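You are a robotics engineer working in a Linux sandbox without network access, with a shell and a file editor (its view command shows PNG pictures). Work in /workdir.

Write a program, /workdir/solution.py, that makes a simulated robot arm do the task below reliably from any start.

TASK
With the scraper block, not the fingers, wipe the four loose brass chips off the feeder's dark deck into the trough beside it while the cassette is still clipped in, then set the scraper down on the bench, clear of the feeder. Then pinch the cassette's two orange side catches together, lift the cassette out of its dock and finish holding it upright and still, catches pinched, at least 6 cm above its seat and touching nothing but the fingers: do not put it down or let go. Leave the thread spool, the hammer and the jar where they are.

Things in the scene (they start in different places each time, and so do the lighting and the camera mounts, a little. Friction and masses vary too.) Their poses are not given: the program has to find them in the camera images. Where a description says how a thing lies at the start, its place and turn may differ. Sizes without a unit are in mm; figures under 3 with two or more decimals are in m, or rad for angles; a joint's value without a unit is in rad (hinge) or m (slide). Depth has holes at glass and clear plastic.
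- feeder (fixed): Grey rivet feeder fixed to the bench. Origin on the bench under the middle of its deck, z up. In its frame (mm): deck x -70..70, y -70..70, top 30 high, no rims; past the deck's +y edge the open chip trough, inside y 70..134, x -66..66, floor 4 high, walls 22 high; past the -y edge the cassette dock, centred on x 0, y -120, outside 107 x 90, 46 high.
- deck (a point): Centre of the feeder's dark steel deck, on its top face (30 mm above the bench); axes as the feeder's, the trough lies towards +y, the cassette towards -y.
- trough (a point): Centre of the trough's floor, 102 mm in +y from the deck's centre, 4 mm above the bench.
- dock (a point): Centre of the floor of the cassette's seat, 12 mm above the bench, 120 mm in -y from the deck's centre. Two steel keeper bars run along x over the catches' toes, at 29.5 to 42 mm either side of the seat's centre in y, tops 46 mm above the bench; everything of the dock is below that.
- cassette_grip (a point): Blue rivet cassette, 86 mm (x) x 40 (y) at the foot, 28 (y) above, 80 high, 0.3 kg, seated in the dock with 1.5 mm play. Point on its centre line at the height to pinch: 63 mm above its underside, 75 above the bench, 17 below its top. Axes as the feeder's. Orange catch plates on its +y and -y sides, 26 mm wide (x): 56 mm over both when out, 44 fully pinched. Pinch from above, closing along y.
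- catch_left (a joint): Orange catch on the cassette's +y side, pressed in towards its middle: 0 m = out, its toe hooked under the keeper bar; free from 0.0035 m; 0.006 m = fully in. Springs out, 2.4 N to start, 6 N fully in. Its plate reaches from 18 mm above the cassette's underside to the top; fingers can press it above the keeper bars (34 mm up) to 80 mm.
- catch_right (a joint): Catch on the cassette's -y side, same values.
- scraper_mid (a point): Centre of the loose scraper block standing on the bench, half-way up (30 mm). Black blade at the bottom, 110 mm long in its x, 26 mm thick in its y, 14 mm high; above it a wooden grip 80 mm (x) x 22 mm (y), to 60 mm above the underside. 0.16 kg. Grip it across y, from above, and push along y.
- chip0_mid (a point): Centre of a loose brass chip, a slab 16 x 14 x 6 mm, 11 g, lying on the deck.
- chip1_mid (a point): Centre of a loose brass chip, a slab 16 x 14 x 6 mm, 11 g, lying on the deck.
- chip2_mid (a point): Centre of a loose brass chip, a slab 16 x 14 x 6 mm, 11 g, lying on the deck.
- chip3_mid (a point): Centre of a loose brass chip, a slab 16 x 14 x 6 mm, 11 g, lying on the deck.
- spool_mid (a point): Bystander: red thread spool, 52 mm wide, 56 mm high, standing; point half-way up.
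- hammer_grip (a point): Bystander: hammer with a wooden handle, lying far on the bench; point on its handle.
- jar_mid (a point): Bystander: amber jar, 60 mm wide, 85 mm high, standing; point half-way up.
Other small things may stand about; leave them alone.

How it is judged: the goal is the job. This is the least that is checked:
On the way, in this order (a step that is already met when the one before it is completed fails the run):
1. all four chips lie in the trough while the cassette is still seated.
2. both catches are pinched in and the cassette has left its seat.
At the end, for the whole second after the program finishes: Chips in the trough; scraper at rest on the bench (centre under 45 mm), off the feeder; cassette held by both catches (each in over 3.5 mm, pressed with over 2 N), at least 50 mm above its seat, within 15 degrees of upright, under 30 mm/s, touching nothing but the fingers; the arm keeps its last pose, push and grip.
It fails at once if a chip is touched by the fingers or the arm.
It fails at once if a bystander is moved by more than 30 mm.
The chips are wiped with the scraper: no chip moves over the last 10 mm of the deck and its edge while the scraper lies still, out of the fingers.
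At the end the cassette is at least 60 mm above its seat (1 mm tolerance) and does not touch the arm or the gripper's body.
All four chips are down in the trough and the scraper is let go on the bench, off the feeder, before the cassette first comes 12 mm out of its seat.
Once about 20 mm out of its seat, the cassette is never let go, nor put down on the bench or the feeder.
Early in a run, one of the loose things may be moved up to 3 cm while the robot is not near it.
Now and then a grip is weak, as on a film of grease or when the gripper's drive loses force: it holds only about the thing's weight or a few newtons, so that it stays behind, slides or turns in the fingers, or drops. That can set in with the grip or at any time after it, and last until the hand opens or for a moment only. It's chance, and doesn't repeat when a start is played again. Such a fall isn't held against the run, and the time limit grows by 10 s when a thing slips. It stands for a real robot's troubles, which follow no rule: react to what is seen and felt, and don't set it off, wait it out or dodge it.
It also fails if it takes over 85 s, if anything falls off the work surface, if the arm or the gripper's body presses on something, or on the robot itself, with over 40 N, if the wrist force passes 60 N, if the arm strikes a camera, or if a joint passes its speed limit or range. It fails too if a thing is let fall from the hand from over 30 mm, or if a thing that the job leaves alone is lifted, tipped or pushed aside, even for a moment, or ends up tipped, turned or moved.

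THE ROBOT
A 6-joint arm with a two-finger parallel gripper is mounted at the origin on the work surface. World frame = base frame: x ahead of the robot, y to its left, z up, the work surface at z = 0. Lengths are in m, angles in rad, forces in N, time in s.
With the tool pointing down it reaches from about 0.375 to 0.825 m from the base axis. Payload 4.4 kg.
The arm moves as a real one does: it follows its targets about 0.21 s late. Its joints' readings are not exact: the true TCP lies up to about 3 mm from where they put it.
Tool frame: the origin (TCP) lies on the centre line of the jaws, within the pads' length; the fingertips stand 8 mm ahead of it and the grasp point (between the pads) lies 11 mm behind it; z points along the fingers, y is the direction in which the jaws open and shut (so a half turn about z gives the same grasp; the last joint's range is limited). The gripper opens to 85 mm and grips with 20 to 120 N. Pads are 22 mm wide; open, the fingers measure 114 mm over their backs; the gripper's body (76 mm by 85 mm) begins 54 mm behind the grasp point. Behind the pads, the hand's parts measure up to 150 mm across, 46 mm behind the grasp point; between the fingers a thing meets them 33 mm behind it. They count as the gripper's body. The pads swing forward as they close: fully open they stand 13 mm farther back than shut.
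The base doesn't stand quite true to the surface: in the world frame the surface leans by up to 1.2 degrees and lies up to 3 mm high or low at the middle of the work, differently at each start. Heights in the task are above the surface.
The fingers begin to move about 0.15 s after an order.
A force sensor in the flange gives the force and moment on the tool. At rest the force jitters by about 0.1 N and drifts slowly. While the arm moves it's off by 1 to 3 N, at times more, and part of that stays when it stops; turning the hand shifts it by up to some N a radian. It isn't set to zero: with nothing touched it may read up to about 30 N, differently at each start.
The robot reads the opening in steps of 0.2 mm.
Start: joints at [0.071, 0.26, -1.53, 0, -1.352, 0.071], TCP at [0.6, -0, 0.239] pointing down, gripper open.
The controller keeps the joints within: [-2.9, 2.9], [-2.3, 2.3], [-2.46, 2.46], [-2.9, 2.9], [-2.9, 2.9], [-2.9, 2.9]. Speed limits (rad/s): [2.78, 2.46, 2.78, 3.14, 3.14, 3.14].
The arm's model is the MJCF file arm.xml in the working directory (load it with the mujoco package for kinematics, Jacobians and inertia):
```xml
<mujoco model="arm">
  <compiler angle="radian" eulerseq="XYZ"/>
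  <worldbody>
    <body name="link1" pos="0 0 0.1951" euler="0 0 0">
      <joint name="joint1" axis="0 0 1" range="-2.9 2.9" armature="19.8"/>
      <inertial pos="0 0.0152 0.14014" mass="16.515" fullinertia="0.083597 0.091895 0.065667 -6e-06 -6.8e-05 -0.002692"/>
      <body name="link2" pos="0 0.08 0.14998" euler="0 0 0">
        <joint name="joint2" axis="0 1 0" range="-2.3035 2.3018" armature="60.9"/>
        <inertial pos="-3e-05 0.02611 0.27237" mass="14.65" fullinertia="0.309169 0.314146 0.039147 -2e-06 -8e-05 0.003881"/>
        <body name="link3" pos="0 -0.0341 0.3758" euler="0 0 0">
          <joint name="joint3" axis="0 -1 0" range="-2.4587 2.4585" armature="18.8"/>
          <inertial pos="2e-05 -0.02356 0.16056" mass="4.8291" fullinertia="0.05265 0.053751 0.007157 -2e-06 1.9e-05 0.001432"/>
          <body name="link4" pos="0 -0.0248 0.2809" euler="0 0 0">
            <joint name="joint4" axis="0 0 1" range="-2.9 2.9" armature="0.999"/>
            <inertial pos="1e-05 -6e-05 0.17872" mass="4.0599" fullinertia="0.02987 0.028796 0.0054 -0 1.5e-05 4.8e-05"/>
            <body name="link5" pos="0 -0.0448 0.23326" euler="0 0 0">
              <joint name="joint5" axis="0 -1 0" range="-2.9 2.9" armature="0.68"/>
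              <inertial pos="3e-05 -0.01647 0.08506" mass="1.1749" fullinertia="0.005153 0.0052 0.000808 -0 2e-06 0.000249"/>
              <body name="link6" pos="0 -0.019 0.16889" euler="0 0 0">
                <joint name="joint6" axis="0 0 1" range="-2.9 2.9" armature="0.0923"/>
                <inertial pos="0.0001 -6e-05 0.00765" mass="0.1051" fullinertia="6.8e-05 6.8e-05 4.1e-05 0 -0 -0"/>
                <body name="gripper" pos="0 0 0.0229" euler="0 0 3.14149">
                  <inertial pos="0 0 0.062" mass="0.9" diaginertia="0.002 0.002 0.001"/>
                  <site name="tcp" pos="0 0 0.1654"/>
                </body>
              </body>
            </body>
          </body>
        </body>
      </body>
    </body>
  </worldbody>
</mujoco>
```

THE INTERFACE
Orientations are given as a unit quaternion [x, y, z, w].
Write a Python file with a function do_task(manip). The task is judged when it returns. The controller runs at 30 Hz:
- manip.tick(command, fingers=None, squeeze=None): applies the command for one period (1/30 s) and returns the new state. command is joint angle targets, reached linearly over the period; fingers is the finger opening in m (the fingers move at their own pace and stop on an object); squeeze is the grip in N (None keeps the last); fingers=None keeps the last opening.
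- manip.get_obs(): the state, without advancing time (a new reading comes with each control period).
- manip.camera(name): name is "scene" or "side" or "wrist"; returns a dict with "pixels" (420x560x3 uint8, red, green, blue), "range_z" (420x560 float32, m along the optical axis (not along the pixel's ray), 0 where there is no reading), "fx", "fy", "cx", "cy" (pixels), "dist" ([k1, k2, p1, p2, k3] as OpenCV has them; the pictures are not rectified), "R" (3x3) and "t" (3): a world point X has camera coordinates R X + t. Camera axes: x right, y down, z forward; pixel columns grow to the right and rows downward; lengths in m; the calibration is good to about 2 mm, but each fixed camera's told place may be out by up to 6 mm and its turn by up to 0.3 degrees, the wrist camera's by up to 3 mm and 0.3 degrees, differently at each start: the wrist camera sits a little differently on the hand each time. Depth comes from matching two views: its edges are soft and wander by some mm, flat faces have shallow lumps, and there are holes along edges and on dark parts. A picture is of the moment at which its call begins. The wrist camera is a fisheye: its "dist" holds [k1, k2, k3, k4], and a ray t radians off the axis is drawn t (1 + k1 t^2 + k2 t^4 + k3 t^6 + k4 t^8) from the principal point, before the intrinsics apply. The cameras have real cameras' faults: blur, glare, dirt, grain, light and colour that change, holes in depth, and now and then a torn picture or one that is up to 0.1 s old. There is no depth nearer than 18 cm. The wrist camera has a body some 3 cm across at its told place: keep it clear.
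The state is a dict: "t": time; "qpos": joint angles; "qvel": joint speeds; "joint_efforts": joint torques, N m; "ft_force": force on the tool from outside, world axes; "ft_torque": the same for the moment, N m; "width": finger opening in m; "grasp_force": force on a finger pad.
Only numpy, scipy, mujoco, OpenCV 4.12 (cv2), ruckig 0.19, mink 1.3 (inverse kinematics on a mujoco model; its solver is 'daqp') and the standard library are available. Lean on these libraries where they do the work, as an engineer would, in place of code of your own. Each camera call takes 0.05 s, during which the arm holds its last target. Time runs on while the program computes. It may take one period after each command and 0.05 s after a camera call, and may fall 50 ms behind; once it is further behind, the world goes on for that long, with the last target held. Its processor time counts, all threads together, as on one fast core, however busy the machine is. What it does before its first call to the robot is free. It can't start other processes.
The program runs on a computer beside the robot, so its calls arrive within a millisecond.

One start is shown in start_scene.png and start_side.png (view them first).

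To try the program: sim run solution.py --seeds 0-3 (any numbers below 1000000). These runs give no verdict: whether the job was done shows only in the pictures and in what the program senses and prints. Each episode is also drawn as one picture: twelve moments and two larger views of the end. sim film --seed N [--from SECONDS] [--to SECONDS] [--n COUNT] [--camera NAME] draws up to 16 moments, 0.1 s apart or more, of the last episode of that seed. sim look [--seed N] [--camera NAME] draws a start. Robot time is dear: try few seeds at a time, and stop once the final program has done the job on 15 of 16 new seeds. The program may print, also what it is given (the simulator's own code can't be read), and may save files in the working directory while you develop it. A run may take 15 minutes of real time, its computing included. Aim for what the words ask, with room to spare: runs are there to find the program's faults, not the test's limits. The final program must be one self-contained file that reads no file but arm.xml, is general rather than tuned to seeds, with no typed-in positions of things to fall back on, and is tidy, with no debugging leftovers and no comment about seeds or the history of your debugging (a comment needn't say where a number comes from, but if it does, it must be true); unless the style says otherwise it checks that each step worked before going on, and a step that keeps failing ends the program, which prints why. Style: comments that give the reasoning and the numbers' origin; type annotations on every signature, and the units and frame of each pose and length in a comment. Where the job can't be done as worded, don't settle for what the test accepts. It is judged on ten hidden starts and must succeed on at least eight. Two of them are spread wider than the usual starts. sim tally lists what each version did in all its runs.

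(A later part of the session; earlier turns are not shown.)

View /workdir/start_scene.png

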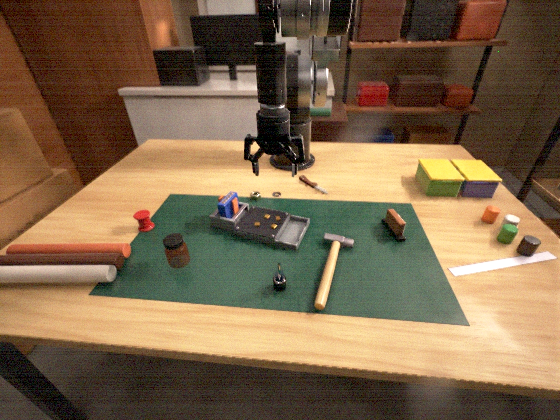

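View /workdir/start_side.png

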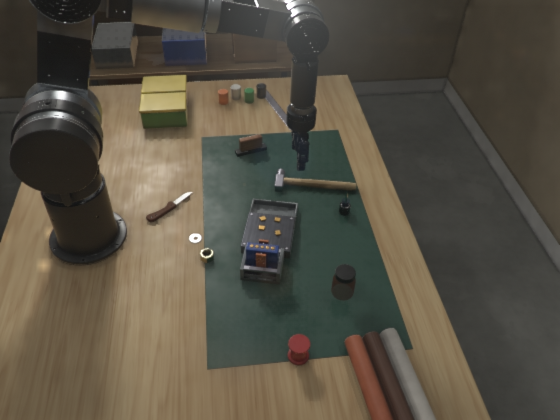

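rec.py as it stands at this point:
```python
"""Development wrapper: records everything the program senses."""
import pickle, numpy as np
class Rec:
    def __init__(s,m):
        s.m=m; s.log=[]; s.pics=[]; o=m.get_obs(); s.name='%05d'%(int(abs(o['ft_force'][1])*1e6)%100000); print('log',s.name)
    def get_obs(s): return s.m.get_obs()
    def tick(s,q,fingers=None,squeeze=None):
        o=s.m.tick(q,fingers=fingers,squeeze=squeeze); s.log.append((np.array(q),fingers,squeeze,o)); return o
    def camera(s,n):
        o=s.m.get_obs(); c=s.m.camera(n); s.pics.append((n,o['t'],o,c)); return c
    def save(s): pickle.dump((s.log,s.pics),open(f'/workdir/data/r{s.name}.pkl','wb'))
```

```bash
cd /workdir; cat > solution.py <<'E'
"""Wipe the chips off the feeder with the scraper, then unclip the cassette and hold it up.

Everything is found from depth alone, because the wrist camera's colour picture can be
nearly black. Things are modelled as unions of boxes: the fixed cameras say roughly where
they are, the wrist camera fits them closely, and the last millimetres of height are felt.

Units are m, rad, N and s. A Pose is a 4x4 homogeneous matrix. Frames:
  world   the robot's base frame.
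  feeder  origin on the bench under the deck's centre, z normal to the bench, trough at +y.
          Once the feeder is found, all poses and points are in this frame unless noted.
  thing   scraper or cassette: origin in the middle of its underside, z up, x along it.
  hand    the tool frame turned half round its x, so z points from the TCP to the wrist. An
          unrotated hand points down, closes along y and has its camera on the +x side.
"""
from __future__ import annotations

from collections import deque
from dataclasses import dataclass
from typing import Any, Callable, Sequence

import cv2
import mink
import mujoco
import numpy as np
import ruckig
from scipy import ndimage, optimize, sparse
from scipy.sparse import csgraph
from scipy.spatial.transform import Rotation

Array = np.ndarray
Pose = np.ndarray

PERIOD = 1 / 30  # s, of the controller
ATTEMPTS = 4  # per step; more would not fit in the time allowed


class Setback(Exception):
    """A step went wrong in a way that another try may mend."""


class Failure(Exception):
    """The job cannot go on."""


# ------------------------------------------------------------------------------ geometry

def pose(x: float = 0.0, y: float = 0.0, z: float = 0.0, yaw: float = 0.0) -> Pose:
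    """Upright pose at (x, y, z) [m], turned by yaw [rad] about z."""
    c, s = np.cos(yaw), np.sin(yaw)
    return np.array([[c, -s, 0, x], [s, c, 0, y], [0, 0, 1, z], [0, 0, 0, 1.0]])


def pose_from(rotation: Rotation, position: Sequence[float]) -> Pose:
    """Pose with the given rotation and position [m]."""
    result = pose(*position)
    result[:3, :3] = rotation.as_matrix()
    return result


def inverse(frame: Pose) -> Pose:
    return np.linalg.inv(frame)


def transform(frame: Pose, points: Array) -> Array:
    """Points [m, Nx3] given in `frame`, expressed in the frame's parent."""
    return points @ frame[:3, :3].T + frame[:3, 3]


def yaw_of(frame: Pose) -> float:
    """Heading [rad] of the pose's x axis."""
    return float(np.arctan2(frame[1, 0], frame[0, 0]))


def tilt_of(frame: Pose) -> float:
    """Angle [rad] between the pose's z axis and its parent's."""
    return float(np.arccos(np.clip(frame[2, 2], -1, 1)))


def wrap(angle: float) -> float:
    """The same angle [rad] within -pi..pi."""
    return (angle + np.pi) % (2 * np.pi) - np.pi


def boxes_mm(*rows: Sequence[float]) -> Array:
    """Rows of (x0, x1, y0, y1, z0, z1) [mm] as an array [box, axis, low/high] in m."""
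    return np.array(rows, float).reshape(-1, 3, 2) / 1000


def distance(boxes: Array, points: Array) -> Array:
    """Signed distance [m] from points (in the boxes' frame) to the union of the boxes."""
    centre, half = boxes.mean(2).T[..., None], np.ptp(boxes, axis=2).T[..., None] / 2
    beyond = np.abs(points.T[:, None] - centre) - half
    outside = np.sqrt((np.maximum(beyond, 0) ** 2).sum(0))
    return (outside + np.minimum(beyond.max(0), 0)).min(0)


def thin(points: Array, count: int) -> Array:
    """At most `count` of the points, taken evenly."""
    return points[np.linspace(0, len(points) - 1, min(count, len(points))).astype(int)]


def fit(boxes: Array, points: Array, guess: Pose, free: int = 6) -> Pose:
    """Pose that lays the boxes' surface on the points [m], starting from `guess`.

    Only the first `free` of (x, y, z, three turns), in the boxes' own frame, may change.
    """
    local = transform(inverse(guess), points)

    def change(values: Array) -> Pose:
        full = np.pad(values, (0, 6 - free))
        return pose_from(Rotation.from_rotvec(full[3:]), full[:3])

    def residuals_mm(values: Array) -> Array:
        return 1000 * distance(boxes, transform(inverse(change(values)), local))

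    values = np.zeros(free)
    for scale_mm in (6.0, 1.5):  # first wide enough for a rough guess, then near the noise
        values = optimize.least_squares(
            residuals_mm, values, loss="cauchy", f_scale=scale_mm, ftol=1e-4, max_nfev=15,
            x_scale=np.array([0.01, 0.01, 0.01, 0.1, 0.1, 0.1])[:free]).x
    return guess @ change(values)


def bench_under(points: Array) -> Pose:
    """World pose of the bench plane under the base's origin, from world points [m]."""
    # 1.2 degrees of lean, 3 mm of offset and a camera's error stay within 25 mm of z = 0.
    near = (np.abs(points[:, 2]) < 0.025) & (np.hypot(points[:, 0] - 0.6, points[:, 1]) < 0.4)
    points = thin(points[near], 5000)
    if len(points) < 500:
        raise Failure("a fixed camera does not see the bench")
    design = np.c_[points[:, :2], np.ones(len(points))]
    keep = np.ones(len(points), bool)
    for band in (0.01, 0.005, 0.003, 0.003):
        plane = np.linalg.lstsq(design[keep], points[keep, 2], rcond=None)[0]
        keep = np.abs(design @ plane - points[:, 2]) < band
    return pose_from(Rotation.from_rotvec([plane[1], -plane[0], 0]), [0, 0, plane[2]])


# -------------------------------------------------------------------------------- things

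@dataclass(frozen=True, eq=False)
class Thing:
    name: str
    boxes: Array  # m, thing frame
    height: float  # m
    grip_width: float  # m, the opening when it is properly held
    approach_width: float  # m, the opening on the way down to it

    @property
    def grip(self) -> Pose:
        """Hand pose in the thing's frame: the grasp point 17 mm below the top (as the task
        gives it for the cassette), and the TCP 11 mm beyond the grasp point."""
        return pose(z=self.height - 0.017 - 0.011)


# Sizes are the task's; the walls' and plates' thicknesses and the height of the cassette's
# foot, which it does not give, are estimates.
BENCH = boxes_mm((-2000, 2000, -2000, 2000, -100, 0))
FEEDER = boxes_mm(
    (-70, 70, -70, 70, 0, 30),  # deck
    (-70, 70, 70, 138, 0, 4), (-70, 70, 134, 138, 0, 22),  # trough: floor and walls
    (-70, -66, 70, 138, 0, 22), (66, 70, 70, 138, 0, 22),
    (-53.5, 53.5, -165, -75, 0, 12),  # dock: seat, ends and sides with the keeper bars
    (-53.5, -44.5, -165, -75, 0, 46), (44.5, 53.5, -165, -75, 0, 46),
    (-53.5, 53.5, -165, -149.5, 0, 46), (-53.5, 53.5, -90.5, -75, 0, 46))
SCRAPER = Thing("scraper", boxes_mm((-55, 55, -13, 13, 0, 14), (-40, 40, -11, 11, 0, 60)),
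                height=0.060, grip_width=0.022, approach_width=0.055)
CASSETTE = Thing("cassette", boxes_mm((-43, 43, -14, 14, 0, 80), (-43, 43, -20, 20, 0, 16),
                                      (-13, 13, -28, -23, 18, 80), (-13, 13, 23, 28, 18, 80)),
                 height=0.080, grip_width=0.044, approach_width=0.076)
SEAT = pose(y=-0.120, z=0.012)  # the seated cassette's pose
LOADED_FEEDER = np.concatenate([FEEDER, CASSETTE.boxes + SEAT[:3, 3, None]])
DECK_TOP = 0.030  # m
DECK_HALF = 0.070  # m
BLADE_HALF_THICKNESS = 0.013  # m
CHIP_VOLUME = 0.016 * 0.014 * 0.006  # m^3


# --------------------------------------------------------------------------- height maps

@dataclass(frozen=True)
class Grid:
    """Square cells of side `cell` [m] over -half..half [m] in x (rows) and y (columns)."""
    half: float
    cell: float

    @property
    def size(self) -> int:
        return 2 * round(self.half / self.cell) + 1

    def index(self, points: Array) -> Array:
        """(row, column) of the cell under each point [m]."""
        return np.rint(points[..., :2] / self.cell).astype(int) + self.size // 2

    def position(self, index: Array) -> Array:
        """(x, y) [m] of the cells with the given (row, column)."""
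        return (np.asarray(index) - self.size // 2) * self.cell

    def centres(self) -> Array:
        """(x, y) [m] of every cell, as an array [row, column, 2]."""
        return self.position(np.moveaxis(np.indices((self.size, self.size)), 0, -1))

    def _cells(self, points: Array) -> tuple[Array, Array]:
        """Flat cell number and height [m] of the points that are on the grid."""
        points = points[(np.abs(points[:, 0]) < self.half) & (np.abs(points[:, 1]) < self.half)]
        return self.index(points) @ [self.size, 1], points[:, 2]

    def highest(self, points: Array) -> Array:
        """Height [m] of the highest point in each cell; -inf where there is none."""
        heights = np.full(self.size ** 2, -np.inf)
        np.maximum.at(heights, *self._cells(points))
        return heights.reshape(self.size, self.size)

    def mean(self, points: Array) -> Array:
        """Mean height [m] of the points in and around each cell; nan where there are none."""
        cells, heights = self._cells(points)
        total, count = (
            ndimage.gaussian_filter(
                np.bincount(cells, weights, self.size ** 2).reshape(self.size, -1), 0.7)
            for weights in (heights, np.ones(len(cells))))
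        return np.where(count > 0.5, total / np.maximum(count, 0.5), np.nan)

    def draw(self, boxes: Array, at: Pose, margin: float = 0.0) -> Array:
        """Heights [m] of upright boxes at pose `at`, widened by margin [m]; 0 beside them."""
        local = (self.centres() - at[:2, 3]) @ at[:2, :2]
        x, y = local[..., 0], local[..., 1]
        heights = np.zeros((self.size, self.size))
        for (x0, x1), (y0, y1), (_, top) in boxes:
            inside = (x > x0 - margin) & (x < x1 + margin) & (y > y0 - margin) & (y < y1 + margin)
            heights[inside] = np.maximum(heights[inside], top + at[2, 3])
        return heights


def best_match(boxes: Array, points: Array, turn: float) -> Pose:
    """Pose at which boxes standing on the plane z = 0 best explain the points [m].

    Slides the boxes' height template over a height map, at headings from 0 to `turn` [rad].
    Each height in the template, the ring of bare bench around it included, has one vote.
    """
    grid = Grid(half=1.0, cell=0.005)
    heights = grid.highest(points)
    rows, columns = (np.flatnonzero(np.isfinite(heights).any(axis)) for axis in (1, 0))
    heights = heights[rows[0]:rows[-1] + 1, columns[0]:columns[-1] + 1]
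    stencil = Grid(half=np.abs(boxes[:, :2]).max() + 0.035, cell=grid.cell)
    levels = np.unique(stencil.draw(boxes, pose()))
    # 8 mm covers the fixed cameras' noise; a cell that was not seen does not vote.
    votes = [np.where(np.abs(heights - level) < 0.008, 1, -1.0 * np.isfinite(heights))
             .astype(np.float32) for level in levels]
    best_score, best = -np.inf, pose()
    for yaw in np.arange(0, turn, np.radians(10)):
        template = stencil.draw(boxes, pose(yaw=yaw))
        ring = stencil.draw(boxes, pose(yaw=yaw), margin=0.025) > 0
        masks = [((template == level) & ring).astype(np.float32) for level in levels]
        # Heights that cover less than a tenth of the template are too thin to be seen well.
        score = sum(cv2.filter2D(vote, -1, mask / mask.sum(), borderType=cv2.BORDER_CONSTANT)
                    for vote, mask in zip(votes, masks) if mask.sum() > 0.1 * ring.sum())
        if score.max() > best_score:
            cell = np.unravel_index(score.argmax(), score.shape) + np.array([rows[0], columns[0]])
            best_score, best = score.max(), pose(*grid.position(cell), yaw=yaw)
    return best


def loose_clumps(points: Array, near: Array) -> list[Array]:
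    """Clumps of points [m] that are neither bench, feeder nor chips, around xy `near` [m]."""
    points = points[(points[:, 2] > 0.009) & (np.linalg.norm(points[:, :2] - near, axis=1) < 0.13)]
    points = thin(points, 20000)
    points = points[distance(FEEDER, points) > 0.009]  # chips stand 6 mm proud
    grid = Grid(half=0.14, cell=0.004)
    offsets = points - np.append(near, 0)
    labels, count = ndimage.label(np.isfinite(grid.highest(offsets)), np.ones((3, 3)))
    owner = labels[tuple(grid.index(offsets).T)]
    # Scraper and cassette cover 1500 mm^2 or more from any side.
    return [points[owner == label] for label in range(1, count + 1)
            if (labels == label).sum() * grid.cell ** 2 > 0.0012]


def recognise(thing: Thing, clump: Array) -> Pose | None:
    """Pose of the thing, standing or lying, if the clump of points [m] is it."""
    clump = thin(clump, 700)
    top = np.percentile(clump[:, 2], 90)
    crest = clump[clump[:, 2] > top - 0.012, :2]
    (x, y), sides, degrees = cv2.minAreaRect((crest * 1000).astype(np.float32))
    centre = pose(x / 1000, y / 1000, top, np.radians(degrees + 90 * (sides[0] < sides[1])))
    lying = [pose(z=-thing.grip_width / 2)
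             @ pose_from(Rotation.from_euler("x", side * np.pi / 2), [0, side * thing.height / 2, 0])
             for side in (1, -1)]
    best_share, best = 0.75, None
    for guess in [pose(z=-thing.height), *lying]:
        found = fit(thing.boxes, clump, centre @ guess)
        local = transform(inverse(found), clump)
        on_surface = np.abs(distance(thing.boxes, local)) < 0.0025
        # Both things are 80 mm long or more; something short could hide in their surface.
        if on_surface.mean() > best_share and np.ptp(local[on_surface, 0]) > 0.065:
            best_share, best = on_surface.mean(), found
        if best_share > 0.9:
            break
    if best is not None and tilt_of(best) < np.radians(4):  # within the fit's error of upright
        x, y, z = transform(best, np.array([0, 0, thing.height]))
        best = pose(x, y, z - thing.height, yaw_of(best))
    return best


def chips_on_deck(points: Array) -> list[Array]:
    """The cells (x, y) [m] of each chip, or group of touching chips, in wrist points [m]."""
    grid = Grid(half=DECK_HALF, cell=0.002)
    # Up to two chips' height over the deck: anything higher is the scraper or the dock.
    rise = grid.mean(points[np.abs(points[:, 2] - DECK_TOP - 0.004) < 0.010]) - DECK_TOP
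    labels, count = ndimage.label(rise - np.nanmedian(rise) > 0.003)  # half a chip's height
    blobs = [grid.position(np.argwhere(labels == label)) for label in range(1, count + 1)]
    return [blob for blob in blobs if len(blob) * grid.cell ** 2 > 60e-6]  # a chip is 224 mm^2


def chips_in_trough(points: Array) -> float:
    """How many chips' worth of volume the wrist points [m] show on the trough's floor."""
    grid = Grid(half=0.14, cell=0.002)
    x, y = np.moveaxis(grid.centres(), -1, 0)
    floor = grid.mean(points[points[:, 2] < DECK_TOP])[(np.abs(x) < 0.062) & (y > 0.073) & (y < 0.130)]
    rise = floor - np.nanpercentile(floor, 35)
    return float(rise[rise > 0.002].sum() * grid.cell ** 2 / CHIP_VOLUME)


# ------------------------------------------------------------------------------- the arm

FAST = 0.35  # m/s, in free air
CARRY = 0.15  # m/s, slow enough for a scraper that slips out to stay standing
CAREFUL = 0.07  # m/s, close to things
FEEL = 0.012  # m/s; the arm's lag of 0.21 s is then 2.5 mm of overrun
TURN_RATE = 1.8  # rad/s, which leaves the wrist room for the base's share of a turn
BUMP = 20.0  # N: well over the sensor's error in motion, well under the 40 N allowed
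TOUCH = 5.0  # N, just over the sensor's error in motion
REACH = (0.385, 0.815)  # m from the base axis: the task's figures, less 10 mm
TOOL_TO_HAND = np.diag([1.0, -1.0, -1.0, 1.0])


class Arm:
    """Cartesian moves of the hand that watch the wrist force and the grip."""

    def __init__(self, manip: Any) -> None:
        self.manip = manip
        model = mujoco.MjModel.from_xml_path("arm.xml")
        self.commanded, self.sensed = mink.Configuration(model), mink.Configuration(model)
        self.tcp_task = mink.FrameTask("tcp", "site", position_cost=1.0, orientation_cost=1.0)
        self.ik_limits = [mink.ConfigurationLimit(model)]
        self.state = manip.get_obs()
        self.commanded.update(self.state["qpos"])
        self.forces = deque([self.state["ft_force"]], maxlen=3)  # N, world; 0.1 s of readings
        self.frame = pose()  # world pose of the frame that all hand poses are given in
        self.target = self.hand()
        self.held: Thing | None = None

    def set_frame(self, frame: Pose) -> None:
        """From now on, give hand poses in the frame with this world pose."""
        self.target = inverse(frame) @ self.frame @ self.target
        self.frame = frame

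    def hand(self) -> Pose:
        """The hand's pose according to the joints' readings."""
        self.sensed.update(self.state["qpos"])
        tool = self.sensed.get_transform_frame_to_world("tcp", "site").as_matrix()
        return inverse(self.frame) @ tool @ TOOL_TO_HAND

    def force(self) -> Array:
        """Smoothed wrist force [N]. It has an offset, so only changes mean anything."""
        return np.mean(self.forces, axis=0) @ self.frame[:3, :3]

    def facing_out(self, hand: Pose) -> Pose:
        """Of the hand pose and its half turn, the one with the last joint nearer to zero."""
        world = self.frame @ hand
        return hand if world[:2, 0] @ world[:2, 3] >= 0 else hand @ pose(yaw=np.pi)

    def step(self, target: Pose, width: float | None = None, squeeze: float | None = None) -> None:
        """Command a hand pose, and maybe an opening [m] and a grip [N], for one period."""
        self.tcp_task.set_target(mink.SE3.from_matrix(self.frame @ target @ TOOL_TO_HAND))
        before = self.commanded.q
        for _ in range(2):
            change = mink.solve_ik(self.commanded, [self.tcp_task], 1.0, "daqp", 1e-6,
                                   limits=self.ik_limits)
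            self.commanded.integrate_inplace(change, 1.0)
        change = self.commanded.q - before
        fastest = np.abs(change).max() / PERIOD  # the slowest joint's limit is 2.46 rad/s
        self.commanded.update(before + change / max(1.0, fastest / 2.3))
        self.target = target
        self.state = self.manip.tick(self.commanded.q, fingers=width, squeeze=squeeze)
        self.forces.append(self.state["ft_force"])
        if self.held and self.state["width"] < self.held.grip_width - 0.008:
            lost, self.held = self.held, None
            raise Setback(f"the {lost.name} slipped out of the fingers")

    def wait(self, seconds: float) -> None:
        for _ in range(round(seconds / PERIOD)):
            self.step(self.target)

    def settle(self, tolerance: float = 0.004) -> None:
        """Wait until the hand is still and within `tolerance` [m] of its target.

        Joint friction can hold it a few mm short for about a second, hence the 1.5 s limit.
        """
        trail = deque([self.hand()], maxlen=4)
        for _ in range(round(1.5 / PERIOD)):
            self.step(self.target)
            trail.append(self.hand())
            moved = trail[-1] - trail[0]  # over 0.1 s, the age a picture can have
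            still = np.linalg.norm(moved[:3, 3]) < 0.0005 and np.abs(moved[:3, :3]).max() < 0.002
            error = np.linalg.norm((trail[-1] - self.target)[:3, 3])
            if len(trail) == trail.maxlen and still and error < tolerance:
                return

    def _coordinates(self, hand: Pose) -> Array:
        """World (x, y, z, yaw, pitch, roll), yaw unwrapped so as to avoid the last joint's stop."""
        world = self.frame @ hand
        yaw, pitch, roll = Rotation.from_matrix(world[:3, :3]).as_euler("ZYX")
        azimuth = np.arctan2(world[1, 3], world[0, 3])
        return np.array([*world[:3, 3], azimuth + wrap(yaw - azimuth), pitch, roll])

    def follow(self, path: Sequence[Pose], speed: float,
               until: Callable[[], bool] | None = None) -> bool:
        """Move the target through hand poses at `speed` [m/s]; True if `until` ended the move."""
        knots = np.array([self._coordinates(hand) for hand in [self.target, *path]])
        steps = np.diff(knots, axis=0)
        # The path's parameter is the time it would take at full speed.
        times = np.r_[0, np.cumsum(1e-6 + np.maximum(
            np.linalg.norm(steps[:, :3], axis=1) / speed,
            np.linalg.norm(steps[:, 3:], axis=1) / TURN_RATE))]
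        request, profile = ruckig.InputParameter(1), ruckig.Trajectory(1)
        request.target_position = [times[-1]]
        request.max_velocity, request.max_acceleration, request.max_jerk = [1.0], [3.5], [30.0]
        ruckig.Ruckig(1).calculate(request, profile)
        unloaded, to_frame = self.force(), inverse(self.frame)
        for time in np.arange(PERIOD, profile.duration + PERIOD, PERIOD):
            along = profile.at_time(min(time, profile.duration))[0][0]
            now = np.array([np.interp(along, times, column) for column in knots.T])
            self.step(to_frame @ pose_from(Rotation.from_euler("ZYX", now[3:]), now[:3]))
            if until and until():
                return True
            if np.linalg.norm(self.force() - unloaded) > BUMP:
                self.step(self.hand())
                raise Setback("the hand met something in its way")
        return False

    def move(self, hand: Pose, speed: float) -> None:
        """Move straight to a hand pose at `speed` [m/s]."""
        self.follow([hand], speed)

    def move_to_height(self, z: float, speed: float) -> None:
        """Move straight up or down until the TCP is at height z [m]."""
        self.move(pose(z=z - self.target[2, 3]) @ self.target, speed)

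    def touch_down(self, depth: float) -> float | None:
        """Feel downwards by at most `depth` [m]; the TCP's height [m] at contact, if any."""
        self.settle()
        unloaded = self.force()[2]
        if not self.follow([pose(z=-depth) @ self.target], FEEL,
                           until=lambda: self.force()[2] - unloaded > TOUCH):
            return None
        contact = self.hand()[2, 3]
        self.step(pose(z=contact - self.target[2, 3]) @ self.target)
        return contact

    def set_fingers(self, width: float, squeeze: float | None = None) -> None:
        """Order an opening [m] and a grip [N], and wait until the fingers have stopped."""
        self.step(self.target, width, squeeze)
        self.wait(0.2)  # they start about 0.15 s after the order
        widths = deque([self.state["width"]], maxlen=4)
        for _ in range(round(1.5 / PERIOD)):
            self.step(self.target)
            widths.append(self.state["width"])
            if len(widths) == widths.maxlen and np.ptp(widths) < 0.0003:
                return

    def release(self, thing: Thing) -> None:
        self.held = None
        self.set_fingers(thing.approach_width)


# --------------------------------------------------------------------------- the cameras

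FIXED_CAMERAS = ("scene", "side")


class Cameras:
    """Depth pictures as points in the arm's working frame, with mounting errors taken out."""

    def __init__(self, manip: Any, arm: Arm) -> None:
        self.manip, self.arm = manip, arm
        self.rays: dict[str, Array] = {}
        # Pose of each camera in the frame of the place it is told to have.
        self.mount = {name: pose() for name in (*FIXED_CAMERAS, "wrist")}
        self.told: dict[str, Pose] = {}  # world pose told with each camera's latest picture

    @staticmethod
    def _pixel_rays(picture: dict[str, Any]) -> Array:
        """Each pixel's ray in the camera's frame, scaled to z = 1."""
        rows, columns = np.indices(picture["range_z"].shape, dtype=np.float32)
        pixels = np.dstack([columns, rows]).reshape(-1, 1, 2)
        matrix = np.array([[picture["fx"], 0, picture["cx"]],
                           [0, picture["fy"], picture["cy"]], [0, 0, 1]])
        lens = np.asarray(picture["dist"], float)
        undistort = cv2.fisheye.undistortPoints if len(lens) == 4 else cv2.undistortPoints
        return np.dstack([undistort(pixels, matrix, lens).reshape(*rows.shape, 2), np.ones_like(rows)])

    def _picture_points(self, name: str) -> Array:
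        picture = self.manip.camera(name)
        if name not in self.rays:
            self.rays[name] = self._pixel_rays(picture)
        depth, window = picture["range_z"], np.ones((3, 3), np.uint8)
        # Soft edges leave points hanging between a thing and its background. They show as a
        # step in depth, over 3 pixels, of more than 9 pixels' width: a face at over 70 degrees.
        step = cv2.dilate(depth, window) - cv2.erode(np.where(depth > 0, depth, np.float32(99)), window)
        good = (depth > 0) & (step < 9 * depth / picture["fx"])
        self.told[name] = inverse(pose_from(Rotation.from_matrix(picture["R"]), picture["t"]))
        camera = inverse(self.arm.frame) @ self.told[name] @ self.mount[name]
        return transform(camera, self.rays[name][good] * depth[good][:, None])

    def points(self, name: str, pictures: int = 2) -> Array:
        """Points [m] from a few pictures, which fill each other's holes."""
        return np.concatenate([self._picture_points(name) for _ in range(pictures)])

    def fixed_points(self, pictures: int, ceiling: float) -> Array:
        """Both fixed cameras' points [m] over the arm's reach, below the height `ceiling` [m]."""
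        points = np.concatenate([self.points(name, pictures) for name in FIXED_CAMERAS])
        points = points[(points[:, 2] > -0.03) & (points[:, 2] < ceiling)]
        world = transform(self.arm.frame, points)
        radius = np.hypot(world[:, 0], world[:, 1])
        return points[(radius > REACH[0] - 0.12) & (radius < REACH[1] + 0.12) & (world[:, 0] > 0)]

    def correct(self, name: str, seen: Pose, true: Pose) -> None:
        """Take out the error by which the latest picture put world pose `true` at `seen`."""
        told = self.told[name]
        self.mount[name] = inverse(told) @ true @ inverse(seen) @ told @ self.mount[name]


# ------------------------------------------------------------------------ carrying routes

class Terrain:
    """How high the scraper must be held to clear what is on the bench, and routes over it."""

    GRID = Grid(half=0.7, cell=0.005)
    CLEARANCE = 0.015  # m under the blade, for the map's error and the arm's lag

    def __init__(self, points: Array, scraper: Pose, base: Array) -> None:
        """From points [m], less those on the scraper at its pose; `base` is the robot's xy [m]."""
        grid = self.GRID
        points = points[points[:, 2] > 0.007]  # less is the fixed cameras' noise
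        points = points[(distance(SCRAPER.boxes, transform(inverse(scraper), points)) > 0.015)
                        & (distance(LOADED_FEEDER, points) > 0.012)]
        # A height counts if a second cell nearby bears it out; single cells are noise.
        seen = ndimage.rank_filter(np.maximum(grid.highest(points), 0), -2, size=3)
        heights = np.maximum(seen, grid.draw(LOADED_FEEDER, pose()))
        # With 12 mm or more to spare all round: the blade and fingers, 110 x 51 mm, and the
        # hand's linkage, 76 x 150 mm, which starts about 70 mm above the blade's underside.
        self.square = np.maximum(ndimage.maximum_filter(heights, (29, 17)),
                                 ndimage.maximum_filter(heights, (21, 35)) - 0.07)
        self.heights = heights
        radius = np.linalg.norm(grid.centres() - base, axis=-1)
        self.out_of_reach = (radius < REACH[0]) | (radius > REACH[1])

    def turning_height(self, at: Array) -> float:
        """Height [m] of the blade's underside at which it can turn about the xy point `at` [m]."""
        radius = np.linalg.norm(self.GRID.centres() - at, axis=-1)
        return self.CLEARANCE + max(self.heights[radius < 0.07].max(),
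                                    self.heights[radius < 0.10].max() - 0.07)

    def route(self, start: Array, goal: Array) -> Array:
        """Positions [m] of the blade, square to the feeder, between two xy points [m].

        It goes round tall things and stays low, so that a slip is a short fall on bare bench.
        """
        grid = self.GRID
        cost = (1 + self.square / 0.02 + 100 * self.out_of_reach)[::2, ::2]  # 10 mm cells
        node = np.arange(cost.size).reshape(cost.shape)
        pairs = [(node[:-1], node[1:], 1.0), (node[:, :-1], node[:, 1:], 1.0),
                 (node[:-1, :-1], node[1:, 1:], 2 ** 0.5), (node[:-1, 1:], node[1:, :-1], 2 ** 0.5)]
        graph = sum(sparse.csr_matrix(
            (length * (cost.flat[a.ravel()] + cost.flat[b.ravel()]), (a.ravel(), b.ravel())),
            shape=(cost.size, cost.size)) for a, b, length in pairs)
        first, last = (node[tuple(grid.index(end) // 2)] for end in (start, goal))
        toward_goal = csgraph.dijkstra(graph, False, last, return_predecessors=True)[1]
        nodes = [first]
        while nodes[-1] != last:
            nodes.append(toward_goal[nodes[-1]])
        cells = grid.position(2 * np.column_stack(np.unravel_index(nodes, cost.shape)))
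        xy = np.vstack([start, ndimage.uniform_filter1d(cells, 3, axis=0)[1:-1], goal])
        # Widening each obstacle before smoothing keeps the ramps above it.
        z = ndimage.maximum_filter1d(self.square[tuple(grid.index(xy).T)], 3)
        return np.column_stack([xy, ndimage.uniform_filter1d(z, 3) + self.CLEARANCE])


# -------------------------------------------------------------------------------- the job

VIEW_HEIGHT = 0.17  # m, TCP: over everything, with the cassette's top beyond the 18 cm depth limit
HOVER = DECK_TOP + 0.028  # m, blade: the lowest at which the whole deck is beyond that limit
SQUEEZE = 60.0  # N; the heavier thing weighs 3 N, and the catches need 6 N
SLIDE = 0.008  # m that a held thing may seem to have slid: twice the fixed cameras' error
LIFT = 0.085  # m above the seat: the 60 mm asked for, with room for a slide


class Job:
    def __init__(self, manip: Any) -> None:
        self.arm = Arm(manip)
        self.cameras = Cameras(manip, self.arm)
        self.grip = pose()  # the hand's pose in the frame of the thing it holds

    def say(self, text: str) -> None:
        print(f"{self.arm.state['t']:5.1f} s  {text}")

    # Looking.

    def rise(self) -> None:
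        if self.arm.target[2, 3] < VIEW_HEIGHT - 0.005:
            self.arm.move_to_height(VIEW_HEIGHT, FAST / 2)

    def look_at(self, place: Pose) -> Array:
        """Wrist points [m] from above `place`, with the empty hand turned as it is."""
        self.rise()
        view = self.arm.facing_out(pose(*place[:2, 3], VIEW_HEIGHT, yaw_of(place)))
        self.arm.move(view, FAST)
        self.arm.settle()
        return self.cameras.points("wrist")

    def locate(self, thing: Thing, near: Pose) -> Pose | None:
        """Pose of the thing, seen from above the pose at which it is expected."""
        clumps = loose_clumps(self.look_at(near), near[:2, 3])
        clumps.sort(key=lambda clump: np.linalg.norm(clump[:, :2].mean(0) - near[:2, 3]))
        for clump in clumps:
            found = recognise(thing, clump)
            if found is not None:
                return found
        return None

    def find_feeder(self) -> None:
        """Make the feeder's frame the working frame, and align all three cameras with it."""
        arm, cameras = self.arm, self.cameras
        # The fixed cameras each see the bench a little differently; level them alike.
        benches = [bench_under(cameras.points(name, 1)) for name in FIXED_CAMERAS]
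        for name, bench in zip(FIXED_CAMERAS, benches):
            cameras.correct(name, bench, benches[0])
        arm.set_frame(benches[0])
        rough = best_match(LOADED_FEEDER, cameras.fixed_points(1, ceiling=0.12), 2 * np.pi)
        arm.set_frame(arm.frame @ rough)

        # Between two views half a turn apart the wrist camera's mounting error changes sign,
        # so their mean is free of it. The first is 0.35 rad off the last joint's zero, which
        # keeps the second within its range of 2.9 rad.
        view = arm.facing_out(pose(y=-0.025, z=VIEW_HEIGHT))
        world = arm.frame @ view
        twist = wrap(yaw_of(world) - np.arctan2(world[1, 3], world[0, 3]))
        view = view @ pose(yaw=np.copysign(max(0.35 - abs(twist), 0), twist))
        seen = []
        for hand in (view, view @ pose(yaw=np.pi)):
            arm.move(hand, FAST)
            arm.settle()
            seen.append(arm.frame @ self.fit_feeder(cameras.points("wrist"), free=6, band=0.003))
        feeder = pose_from(Rotation.from_matrix([view[:3, :3] for view in seen]).mean(),
                           np.mean([view[:3, 3] for view in seen], axis=0))
        cameras.correct("wrist", seen[1], feeder)
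        # A fixed camera sees the bench's height and lean best, so only its xy is fitted.
        bench = arm.frame @ pose(*(inverse(arm.frame) @ feeder)[:2, 3], yaw=yaw_of(inverse(arm.frame) @ feeder))
        arm.set_frame(feeder)
        for name in FIXED_CAMERAS:
            cameras.correct(name, bench, feeder)
            shift = self.fit_feeder(cameras.points(name, 1), free=2, band=0.006)
            cameras.correct(name, feeder @ shift, feeder)
        self.say(f"feeder at {feeder[:3, 3].round(3)} m, turned {np.degrees(yaw_of(feeder)):.0f} deg")

    @staticmethod
    def fit_feeder(points: Array, free: int, band: float) -> Pose:
        """The feeder's pose from points [m] in a frame near its own; most must be within `band` [m]."""
        x, y, z = points.T
        points = thin(points[(np.abs(x) < 0.10) & (y > -0.19) & (y < 0.16) & (z < 0.11)], 3000)
        model = np.concatenate([LOADED_FEEDER, BENCH])
        if len(points) > 500:
            found = fit(model, points, pose(), free)
            if np.mean(np.abs(distance(model, transform(inverse(found), points))) < band) > 0.75:
                return found
        raise Failure("nothing in view has the feeder's shape")

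    def find_scraper(self, near: Pose | None) -> Pose:
        """The scraper's pose, looked for first at `near` and then all over the bench."""
        found = None if near is None else self.locate(SCRAPER, near)
        if found is not None:
            return found
        points = self.cameras.fixed_points(1, ceiling=0.12)
        points = points[~((np.abs(points[:, 0]) < 0.06) & (np.abs(points[:, 1] - SEAT[1, 3]) < 0.05))]
        for _ in range(ATTEMPTS):
            rough = best_match(SCRAPER.boxes, points, np.pi)
            found = self.locate(SCRAPER, rough)
            if found is not None:
                return found
            points = points[np.linalg.norm(points[:, :2] - rough[:2, 3], axis=1) > 0.05]
        raise Failure("the scraper is nowhere to be seen")

    def slide_in_hand(self, thing: Thing) -> Array:
        """How far [m] each visible end of the held thing's top is below where the grip put it.

        The thing is too near for the wrist camera's depth, so the fixed cameras are asked.
        """
        expected = self.arm.hand() @ inverse(self.grip) @ pose(z=thing.height)
        points = self.cameras.fixed_points(2, ceiling=expected[2, 3] + 0.03)
        x, y, z = transform(inverse(expected), points).T
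        # Beside the fingers (22 mm wide), from the top's depth in them to short of the palm.
        column = (np.abs(y) < 0.018) & (z > -0.045) & (z < 0.012)
        ends = [z[column & (side * x > 0.020) & (side * x < 0.045)] for side in (1, -1)]
        slides = np.array([-np.percentile(end, 85) for end in ends if len(end) >= 15])
        self.say(f"DBG slide {slides.round(4)} {[len(e) for e in ends]} w {self.arm.state['width']:.4f} g {self.arm.state['grasp_force']:.1f}")
        if not len(slides):
            raise Setback(f"the {thing.name} is not to be seen in the fingers")
        return slides

    def check_hold(self, thing: Thing) -> None:
        if np.abs(self.slide_in_hand(thing)).max() > SLIDE:
            raise Setback(f"the {thing.name} slid in the fingers")

    # Gripping.

    def straddle(self, thing: Thing, at: Pose) -> None:
        """Bring the open fingers down on either side of the thing at pose `at`."""
        arm = self.arm
        hand = arm.facing_out(at @ thing.grip)
        arm.step(arm.target, thing.approach_width)
        arm.move(hand @ pose(z=0.06), FAST)  # the fingertips 24 mm short of its top
        arm.move(hand, CAREFUL)
        arm.settle(tolerance=0.001)

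    def close_on(self, thing: Thing, at: Pose) -> None:
        """Grip the thing that stands at pose `at`, between the fingers."""
        arm = self.arm
        # Gently at first: if the thing cannot give way, the hand must, before it squeezes.
        unloaded = arm.force()
        arm.set_fingers(0.0, squeeze=20.0)
        for _ in range(round(1.5 / PERIOD)):
            sideways = (arm.force() - unloaded) @ arm.target[:3, 1]
            if abs(sideways) < 2.5:
                break
            arm.step(arm.target @ pose(y=np.clip(0.0004 * sideways, -0.004, 0.004) * PERIOD))
        self.say(f"DBG close {(arm.force()-unloaded).round(1)} {(inverse(at)@arm.target)[:3,3].round(4)} w {arm.state['width']:.4f} g {arm.state['grasp_force']:.1f}")
        arm.set_fingers(0.0, SQUEEZE)
        if abs(arm.state["width"] - thing.grip_width) > 0.003:
            raise Setback(f"the fingers stopped at {1000 * arm.state['width']:.0f} mm on the {thing.name}")
        # The fingers centre it along y; its x and z stay as they were seen.
        hand = arm.hand()
        x, _, z = (inverse(hand) @ at)[:3, 3]
        self.grip = pose(-x, 0, -z)
        arm.held = thing

    def held_at(self, x: float, y: float, z: float, yaw: float = 0.0) -> Pose:
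        """Hand pose that holds the gripped thing upright with its origin at (x, y, z) [m]."""
        return self.arm.facing_out(pose(x, y, z, yaw)) @ self.grip

    def held_position(self) -> Array:
        """Where [m] the hand's target puts the gripped thing's origin."""
        return (self.arm.target @ inverse(self.grip))[:3, 3]

    # The scraper.

    def pick_scraper(self, at: Pose) -> Terrain:
        """Lift the scraper from pose `at` and turn it square to the feeder."""
        if tilt_of(at) > np.radians(40):
            raise Failure("the scraper has fallen over")
        terrain = Terrain(self.cameras.fixed_points(1, ceiling=0.14), at, inverse(self.arm.frame)[:2, 3])
        self.straddle(SCRAPER, at)
        self.close_on(SCRAPER, at)
        x, y, z = self.held_position()
        lift = max(terrain.turning_height(at[:2, 3]) - z, 0.02)  # enough to see that it came along
        self.arm.move(pose(z=lift) @ self.arm.target, CAREFUL)
        self.arm.settle()
        self.check_hold(SCRAPER)
        self.arm.move(self.held_at(x, y, z + lift), CARRY)
        return terrain

    def carry(self, terrain: Terrain, goal: Array) -> None:
        """Take the scraper to above the xy point `goal` [m], at no less than its height [m]."""
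        route = terrain.route(self.held_position()[:2], goal[:2])
        route[-1, 2] = max(route[-1, 2], goal[2])
        turn = pose(yaw=yaw_of(self.arm.target))
        self.say(f"DBG route {(route[::4]*1000).round().astype(int).tolist()}")
        self.arm.follow([pose(*position) @ turn @ self.grip for position in route], CARRY)

    def hover(self, y: float) -> Array:
        """Wrist points [m] with the blade hovering over the deck at y [m]."""
        self.arm.move(self.held_at(0, y, HOVER), CARRY)
        self.arm.settle()
        return self.cameras.points("wrist")

    def stroke(self, chips: list[Array]) -> None:
        """Land the blade behind the chips (cells [m]) and push them over the deck's edge."""
        arm = self.arm
        cells = np.concatenate(chips)
        # The blade is 110 mm long. Chips spread wider than 96 mm are left for the next stroke.
        x = min((cells[:, 0].min() + cells[:, 0].max()) / 2, cells[:, 0].min() + 0.048)
        rearmost = cells[np.abs(cells[:, 0] - x) < 0.062, 1].min()
        # 10 mm behind the chips if there is room, but with the blade 3 mm short of the dock.
        y = max(rearmost - 0.010 - BLADE_HALF_THICKNESS, -0.059)
        if y + BLADE_HALF_THICKNESS > rearmost - 0.001:
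            raise Failure("a chip lies too near the dock for the blade to get behind it")
        arm.move(self.held_at(x, y, HOVER), CARRY)
        arm.move(self.held_at(x, y, DECK_TOP + 0.010), CAREFUL)
        contact = arm.touch_down(0.022)
        if contact is None:
            raise Setback("the blade did not meet the deck")
        z = contact - self.grip[2, 3]
        self.say(f"DBG contact {z:.4f} x {x:.3f} y {y:.3f}")
        if abs(z - DECK_TOP) > 0.005:
            raise Setback(f"the blade met the deck {1000 * (z - DECK_TOP):+.0f} mm off its height")
        # Skim 1 mm over the deck, a sixth of a chip, until the blade's face is 9 mm past the
        # edge. Then draw back before lifting, so a scraper that slips is left on the deck.
        z += 0.001
        arm.move(self.held_at(x, y, z), CAREFUL)
        arm.move(self.held_at(x, DECK_HALF + 0.009 - BLADE_HALF_THICKNESS, z), CAREFUL)
        arm.wait(0.3)
        arm.move(self.held_at(x, 0.025, z + 0.003), CAREFUL)
        arm.move(self.held_at(x, 0.025, HOVER), CAREFUL)

    def wipe(self, terrain: Terrain) -> None:
        """Stroke until no chip shows on the deck."""
        self.carry(terrain, np.array([0, 0.025, HOVER]))
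        points = self.hover(0.025)
        for _ in range(ATTEMPTS):
            self.check_hold(SCRAPER)
            # The scraper hides a strip 40 mm wide, so the deck is seen from two places.
            chips = chips_on_deck(np.concatenate([points, self.hover(-0.030)]))
            self.say(f"DBG chips {[(c.mean(0).round(3).tolist(), len(c)*4) for c in chips]}")
            if not chips:
                return
            self.stroke(chips)
            points = self.hover(0.025)
            if not chips_on_deck(points):
                return self.check_hold(SCRAPER)
        raise Failure("chips stay on the deck stroke after stroke")

    def set_down(self, depth: float) -> None:
        """Lower the scraper, by at most `depth` [m], until it stands, and let go."""
        if self.arm.touch_down(depth) is None:
            raise Setback("the scraper found nothing to stand on")
        self.arm.release(SCRAPER)

    def put_back(self, terrain: Terrain, home: Pose) -> None:
        """Stand the scraper at the pose `home` on the bench."""
        x, y = home[:2, 3]
        z = terrain.turning_height(home[:2, 3])
        self.carry(terrain, np.array([x, y, z]))
        self.arm.move(self.held_at(x, y, z, yaw_of(home)), CARRY)
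        self.arm.move(self.held_at(x, y, 0.010, yaw_of(home)), CAREFUL)
        self.set_down(0.03)

    def back_off_scraper(self) -> None:
        """After a setback, leave the scraper standing where it is rather than drop it."""
        try:
            if self.arm.held:
                self.set_down(self.arm.target[2, 3] - 0.012)  # the fingertips stay off the bench
            elif self.arm.state["width"] > SCRAPER.grip_width - 0.008:
                self.arm.release(SCRAPER)
        except Setback as setback:
            self.say(str(setback))
            if self.arm.held:
                self.arm.release(SCRAPER)
        self.rise()
        self.arm.step(self.arm.target, 0.085)

    def deck_is_wiped(self) -> bool:
        """Look from above, with nothing in the hand, whether the chips are in the trough."""
        points = self.look_at(pose(y=0.07))
        left, landed = len(chips_on_deck(points)), chips_in_trough(points)
        self.say(f"{left} chips on the deck, {landed:.1f} chips' volume in the trough")
        return not left

    def clear_deck(self) -> None:
        """Get the chips into the trough and the scraper back on the bench."""
        scraper = home = self.find_scraper(None)
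        wiped = False
        for _ in range(ATTEMPTS):
            self.say(f"scraper at {scraper[:3, 3].round(3)} m, tilted {np.degrees(tilt_of(scraper)):.0f} deg")
            try:
                terrain = self.pick_scraper(scraper)
                if not wiped:
                    self.wipe(terrain)
                    wiped = True
                self.put_back(terrain, home)
            except Setback as setback:
                self.say(str(setback))
                self.back_off_scraper()
            scraper = self.find_scraper(self.arm.target)
            if wiped and is_clear_of_feeder(scraper, home):
                wiped = self.deck_is_wiped()
                if wiped:
                    return
                scraper = self.find_scraper(scraper)
        raise Failure("the scraper could not be brought through the wipe")

    # The cassette.

    def catches_pinched(self) -> bool:
        # With one catch fully in, 46.5 mm would leave the other at its limit of 3.5 mm.
        return self.arm.state["width"] < 0.046 and self.arm.state["grasp_force"] > 6.0

    def draw_cassette(self, at: Pose) -> None:
        """Pinch the cassette at pose `at` and bring it to its final height, upright."""
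        arm = self.arm
        self.straddle(CASSETTE, at)
        self.close_on(CASSETTE, at)
        # Stop once while it may still be let go (under 20 mm), to see that it came along.
        if at[2, 3] < SEAT[2, 3] + 0.004:
            arm.move(arm.target @ pose(z=0.013), CAREFUL / 2)
            arm.settle()
            self.check_hold(CASSETTE)
            if not self.catches_pinched():
                raise Setback("the catches did not stay in")
        arm.move(arm.target @ pose(z=SEAT[2, 3] + LIFT - self.held_position()[2]), CAREFUL)
        arm.move(self.held_at(*self.held_position(), yaw_of(arm.target)), CAREFUL)
        for _ in range(ATTEMPTS):
            arm.settle()
            slides = self.slide_in_hand(CASSETTE)
            height = self.held_position()[2] - slides.max() - SEAT[2, 3]
            arm.wait(0.1)
            if height < LIFT - SLIDE:
                arm.move(pose(z=LIFT - height) @ arm.target, CAREFUL)
            elif self.catches_pinched():
                return self.say(f"holding the cassette {1000 * height:.0f} mm above its seat")
        raise Failure("the cassette does not stay put in the fingers")

    def lift_cassette(self) -> None:
        arm = self.arm
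        for _ in range(ATTEMPTS):
            arm.step(arm.target, 0.085)
            at = self.locate(CASSETTE, SEAT)
            if at is None or tilt_of(at) > np.radians(40):
                raise Failure("the cassette is not standing at its dock")
            self.say(f"cassette at {at[:3, 3].round(4)} m, tilted {np.degrees(tilt_of(at)):.0f} deg {np.degrees(yaw_of(at)):.1f}")
            try:
                return self.draw_cassette(at)
            except Setback as setback:
                self.say(str(setback))
                if arm.held:
                    arm.touch_down(self.held_position()[2] - at[2, 3] + 0.002)
                arm.release(CASSETTE)
        raise Failure("the cassette could not be lifted")


def is_clear_of_feeder(scraper: Pose, home: Pose) -> bool:
    """Whether the scraper is on the bench, at the pose `home` or 40 mm from the feeder."""
    blade = np.linspace([-0.055, 0, 0], [0.055, 0, 0], 12)
    outline = transform(scraper, np.concatenate([blade, blade + [0, 0, SCRAPER.height]]))
    on_bench = outline[:, 2].mean() < SCRAPER.height / 2 + 0.005
    at_home = np.linalg.norm(scraper[:2, 3] - home[:2, 3]) < 0.01
    return on_bench and (at_home or distance(FEEDER, outline).min() > 0.04 + BLADE_HALF_THICKNESS)


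def do_task(manip: Any) -> None:
    job = Job(manip)
    try:
        job.find_feeder()
        job.clear_deck()
        job.lift_cassette()
    except (Failure, Setback) as reason:
        job.say(f"stopped: {reason}")
E
cat > dev.py <<'E'
import sys; sys.path.insert(0,'/workdir')
import solution, traceback
from rec import Rec
def do_task(m):
    m=Rec(m)
    try: solution.do_task(m)
    except Exception: print(traceback.format_exc())
    finally: m.save()
E
cat > off.py <<'E'
import pickle,glob,time,numpy as np, solution as S
np.set_printoptions(precision=4,suppress=True,linewidth=170)
class Fake:
    def __init__(s,pics): s.p=pics; s.i={}
    def get_obs(s): return s.p[0][2]
    def camera(s,n): return [p for p in s.p if p[0]==n][s.i.get(n,0)][3]
for f in sorted(glob.glob('data/*.pkl')):
    d=pickle.load(open(f,'rb')); d=d[1] if 'data/r' in f else d
    m=Fake(d); j=S.Job(m); arm,cameras=j.arm,j.cameras
    t=time.process_time()
    benches = [S.bench_under(cameras.points(name, 1)) for name in S.FIXED_CAMERAS]
    for name, bench in zip(S.FIXED_CAMERAS, benches): cameras.correct(name, bench, benches[0])
    arm.set_frame(benches[0]); P=cameras.fixed_points(1, ceiling=0.12); t1=time.process_time()
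    rough = S.best_match(S.LOADED_FEEDER, P, 2 * np.pi); t2=time.process_time()
    sc=S.best_match(S.SCRAPER.boxes,P,np.pi); t3=time.process_time()
    arm.set_frame(arm.frame@rough)
    print(f,rough[:2,3],np.degrees(S.yaw_of(rough)),sc[:2,3],np.degrees(S.yaw_of(sc)),t1-t,t2-t1,t3-t2)
    W=cameras.points('wrist');t=time.process_time();F=j.fit_feeder(W,6,.003);print(F[:3,3],np.degrees(S.yaw_of(F)),np.degrees(S.tilt_of(F)),time.process_time()-t)
    arm.set_frame(arm.frame@F);W=cameras.points('wrist',1)
    print([(c.mean(0),len(c)*4) for c in S.chips_on_deck(W)],S.chips_in_trough(W))
    for c in S.loose_clumps(W,S.SEAT[:2,3]):
        t=time.process_time();r=S.recognise(S.CASSETTE,c);print(len(c),None if r is None else (r[:3,3],np.degrees(S.yaw_of(r)),S.tilt_of(r)),time.process_time()-t)
    t=time.process_time();sc=S.inverse(arm.frame)@benches[0]@sc;T=S.Terrain(cameras.fixed_points(1,.14),sc,S.inverse(arm.frame)[:2,3]);t1=time.process_time();r=T.route(sc[:2,3],np.array([0,.025]));print((r[::4]*1000).round().tolist(),t1-t,time.process_time()-t1)
E
OMP_NUM_THREADS=1 python off.py
```

```text
data/p0_1175_93625.pkl [ 0.51 -0.06] -110.00000000000004 [ 0.365 -0.325] 169.99999999999997 4.885464218999999 1.703348529000003 0.43148472899999746
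[ 0.013  -0.0085  0.0017] 2.6159543195043606 0.4603201788793685 1.0698927519999977
[(array([-0.0459, -0.0172]), 212), (array([-0.0459,  0.0177]), 224), (array([-0.0076,  0.0208]), 236), (array([-0.0049, -0.0258]), 252), (array([0.068 , 0.0546]), 76)] 1.1085619139189091
[[284.0, -50.0, 15.0], [240.0, -10.0, 15.0], [230.0, 30.0, 15.0], [230.0, 70.0, 15.0], [227.0, 110.0, 38.0], [190.0, 150.0, 15.0], [150.0, 160.0, 22.0], [110.0, 130.0, 37.0], [70.0, 120.0, 37.0], [30.0, 120.0, 37.0], [-10.0, 117.0, 42.0], [-20.0, 80.0, 45.0], [-17.0, 40.0, 90.0]] 0.21159832300000048 0.025898572999999203
data/p1_1176_94841.pkl [ 0.585 -0.02 ] -70.00000000000003 [ 0.52  -0.385] 169.99999999999997 2.9014659830000014 1.5975501090000002 0.5065258309999976
[ 0.0029 -0.004   0.0024] -3.072235069793758 0.24218544180260526 0.8106264099999976
[(array([-0.0463, -0.0343]), 216), (array([-0.0426,  0.019 ]), 260), (array([-0.0106,  0.0119]), 232), (array([-0.0006, -0.0287]), 232)] 0.0
1319 None 0.2682889479999986
[[327.0, -165.0, 25.0], [280.0, -200.0, 21.0], [240.0, -200.0, 18.0], [200.0, -180.0, 18.0], [160.0, -140.0, 36.0], [120.0, -100.0, 92.0], [80.0, -60.0, 108.0], [40.0, -20.0, 109.0], [0.0, 25.0, 73.0]] 0.11252258300000051 0.00996909300000226
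data/r76627.pkl [0.48  0.135] -110.00000000000004 [ 0.39 -0.45] 20.0 0.13272139300000418 1.5230578139999977 0.5219949170000007
[ 0.0045 -0.0009 -0.0064] 5.996493361225261 0.24155901857811846 0.7741406330000018
[(array([-0.0487,  0.0252]), 256), (array([-0.049 , -0.0147]), 228), (array([-0.0082,  0.0213]), 160)] 0.0
[[585.0, 56.0, 38.0], [540.0, 90.0, 34.0], [500.0, 120.0, 27.0], [460.0, 120.0, 27.0], [420.0, 120.0, 28.0], [380.0, 137.0, 28.0], [340.0, 140.0, 29.0], [300.0, 140.0, 29.0], [260.0, 140.0, 29.0], [220.0, 140.0, 29.0], [180.0, 140.0, 29.0], [140.0, 140.0, 34.0], [100.0, 140.0, 37.0], [60.0, 137.0, 37.0], [20.0, 107.0, 52.0], [-0.0, 70.0, 67.0], [-0.0, 30.0, 82.0]] 2.4439893189999964 0.010100395000002038
data/r77845.pkl [ 0.545 -0.01 ] -100.0 [0.6  0.36] 10.0 0.12444585699999777 1.295207222000002 0.5446330269999962
[ 0.0129 -0.0055 -0.0063] 3.401240057983906 0.18645644205836806 0.6228736240000003
[(array([-0.0482, -0.0234]), 224), (array([-0.0436,  0.023 ]), 216), (array([-0.0151, -0.0296]), 244), (array([-0.0141,  0.0209]), 224)] 0.0
[[-386.0, 18.0, 60.0], [-350.0, 10.0, 60.0], [-310.0, -0.0, 30.0], [-270.0, -0.0, 29.0], [-230.0, -0.0, 40.0], [-190.0, -0.0, 43.0], [-150.0, 10.0, 43.0], [-110.0, 20.0, 58.0], [-70.0, 20.0, 60.0], [-30.0, 20.0, 64.0]] 3.449367547999998 0.009930552000000148
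```

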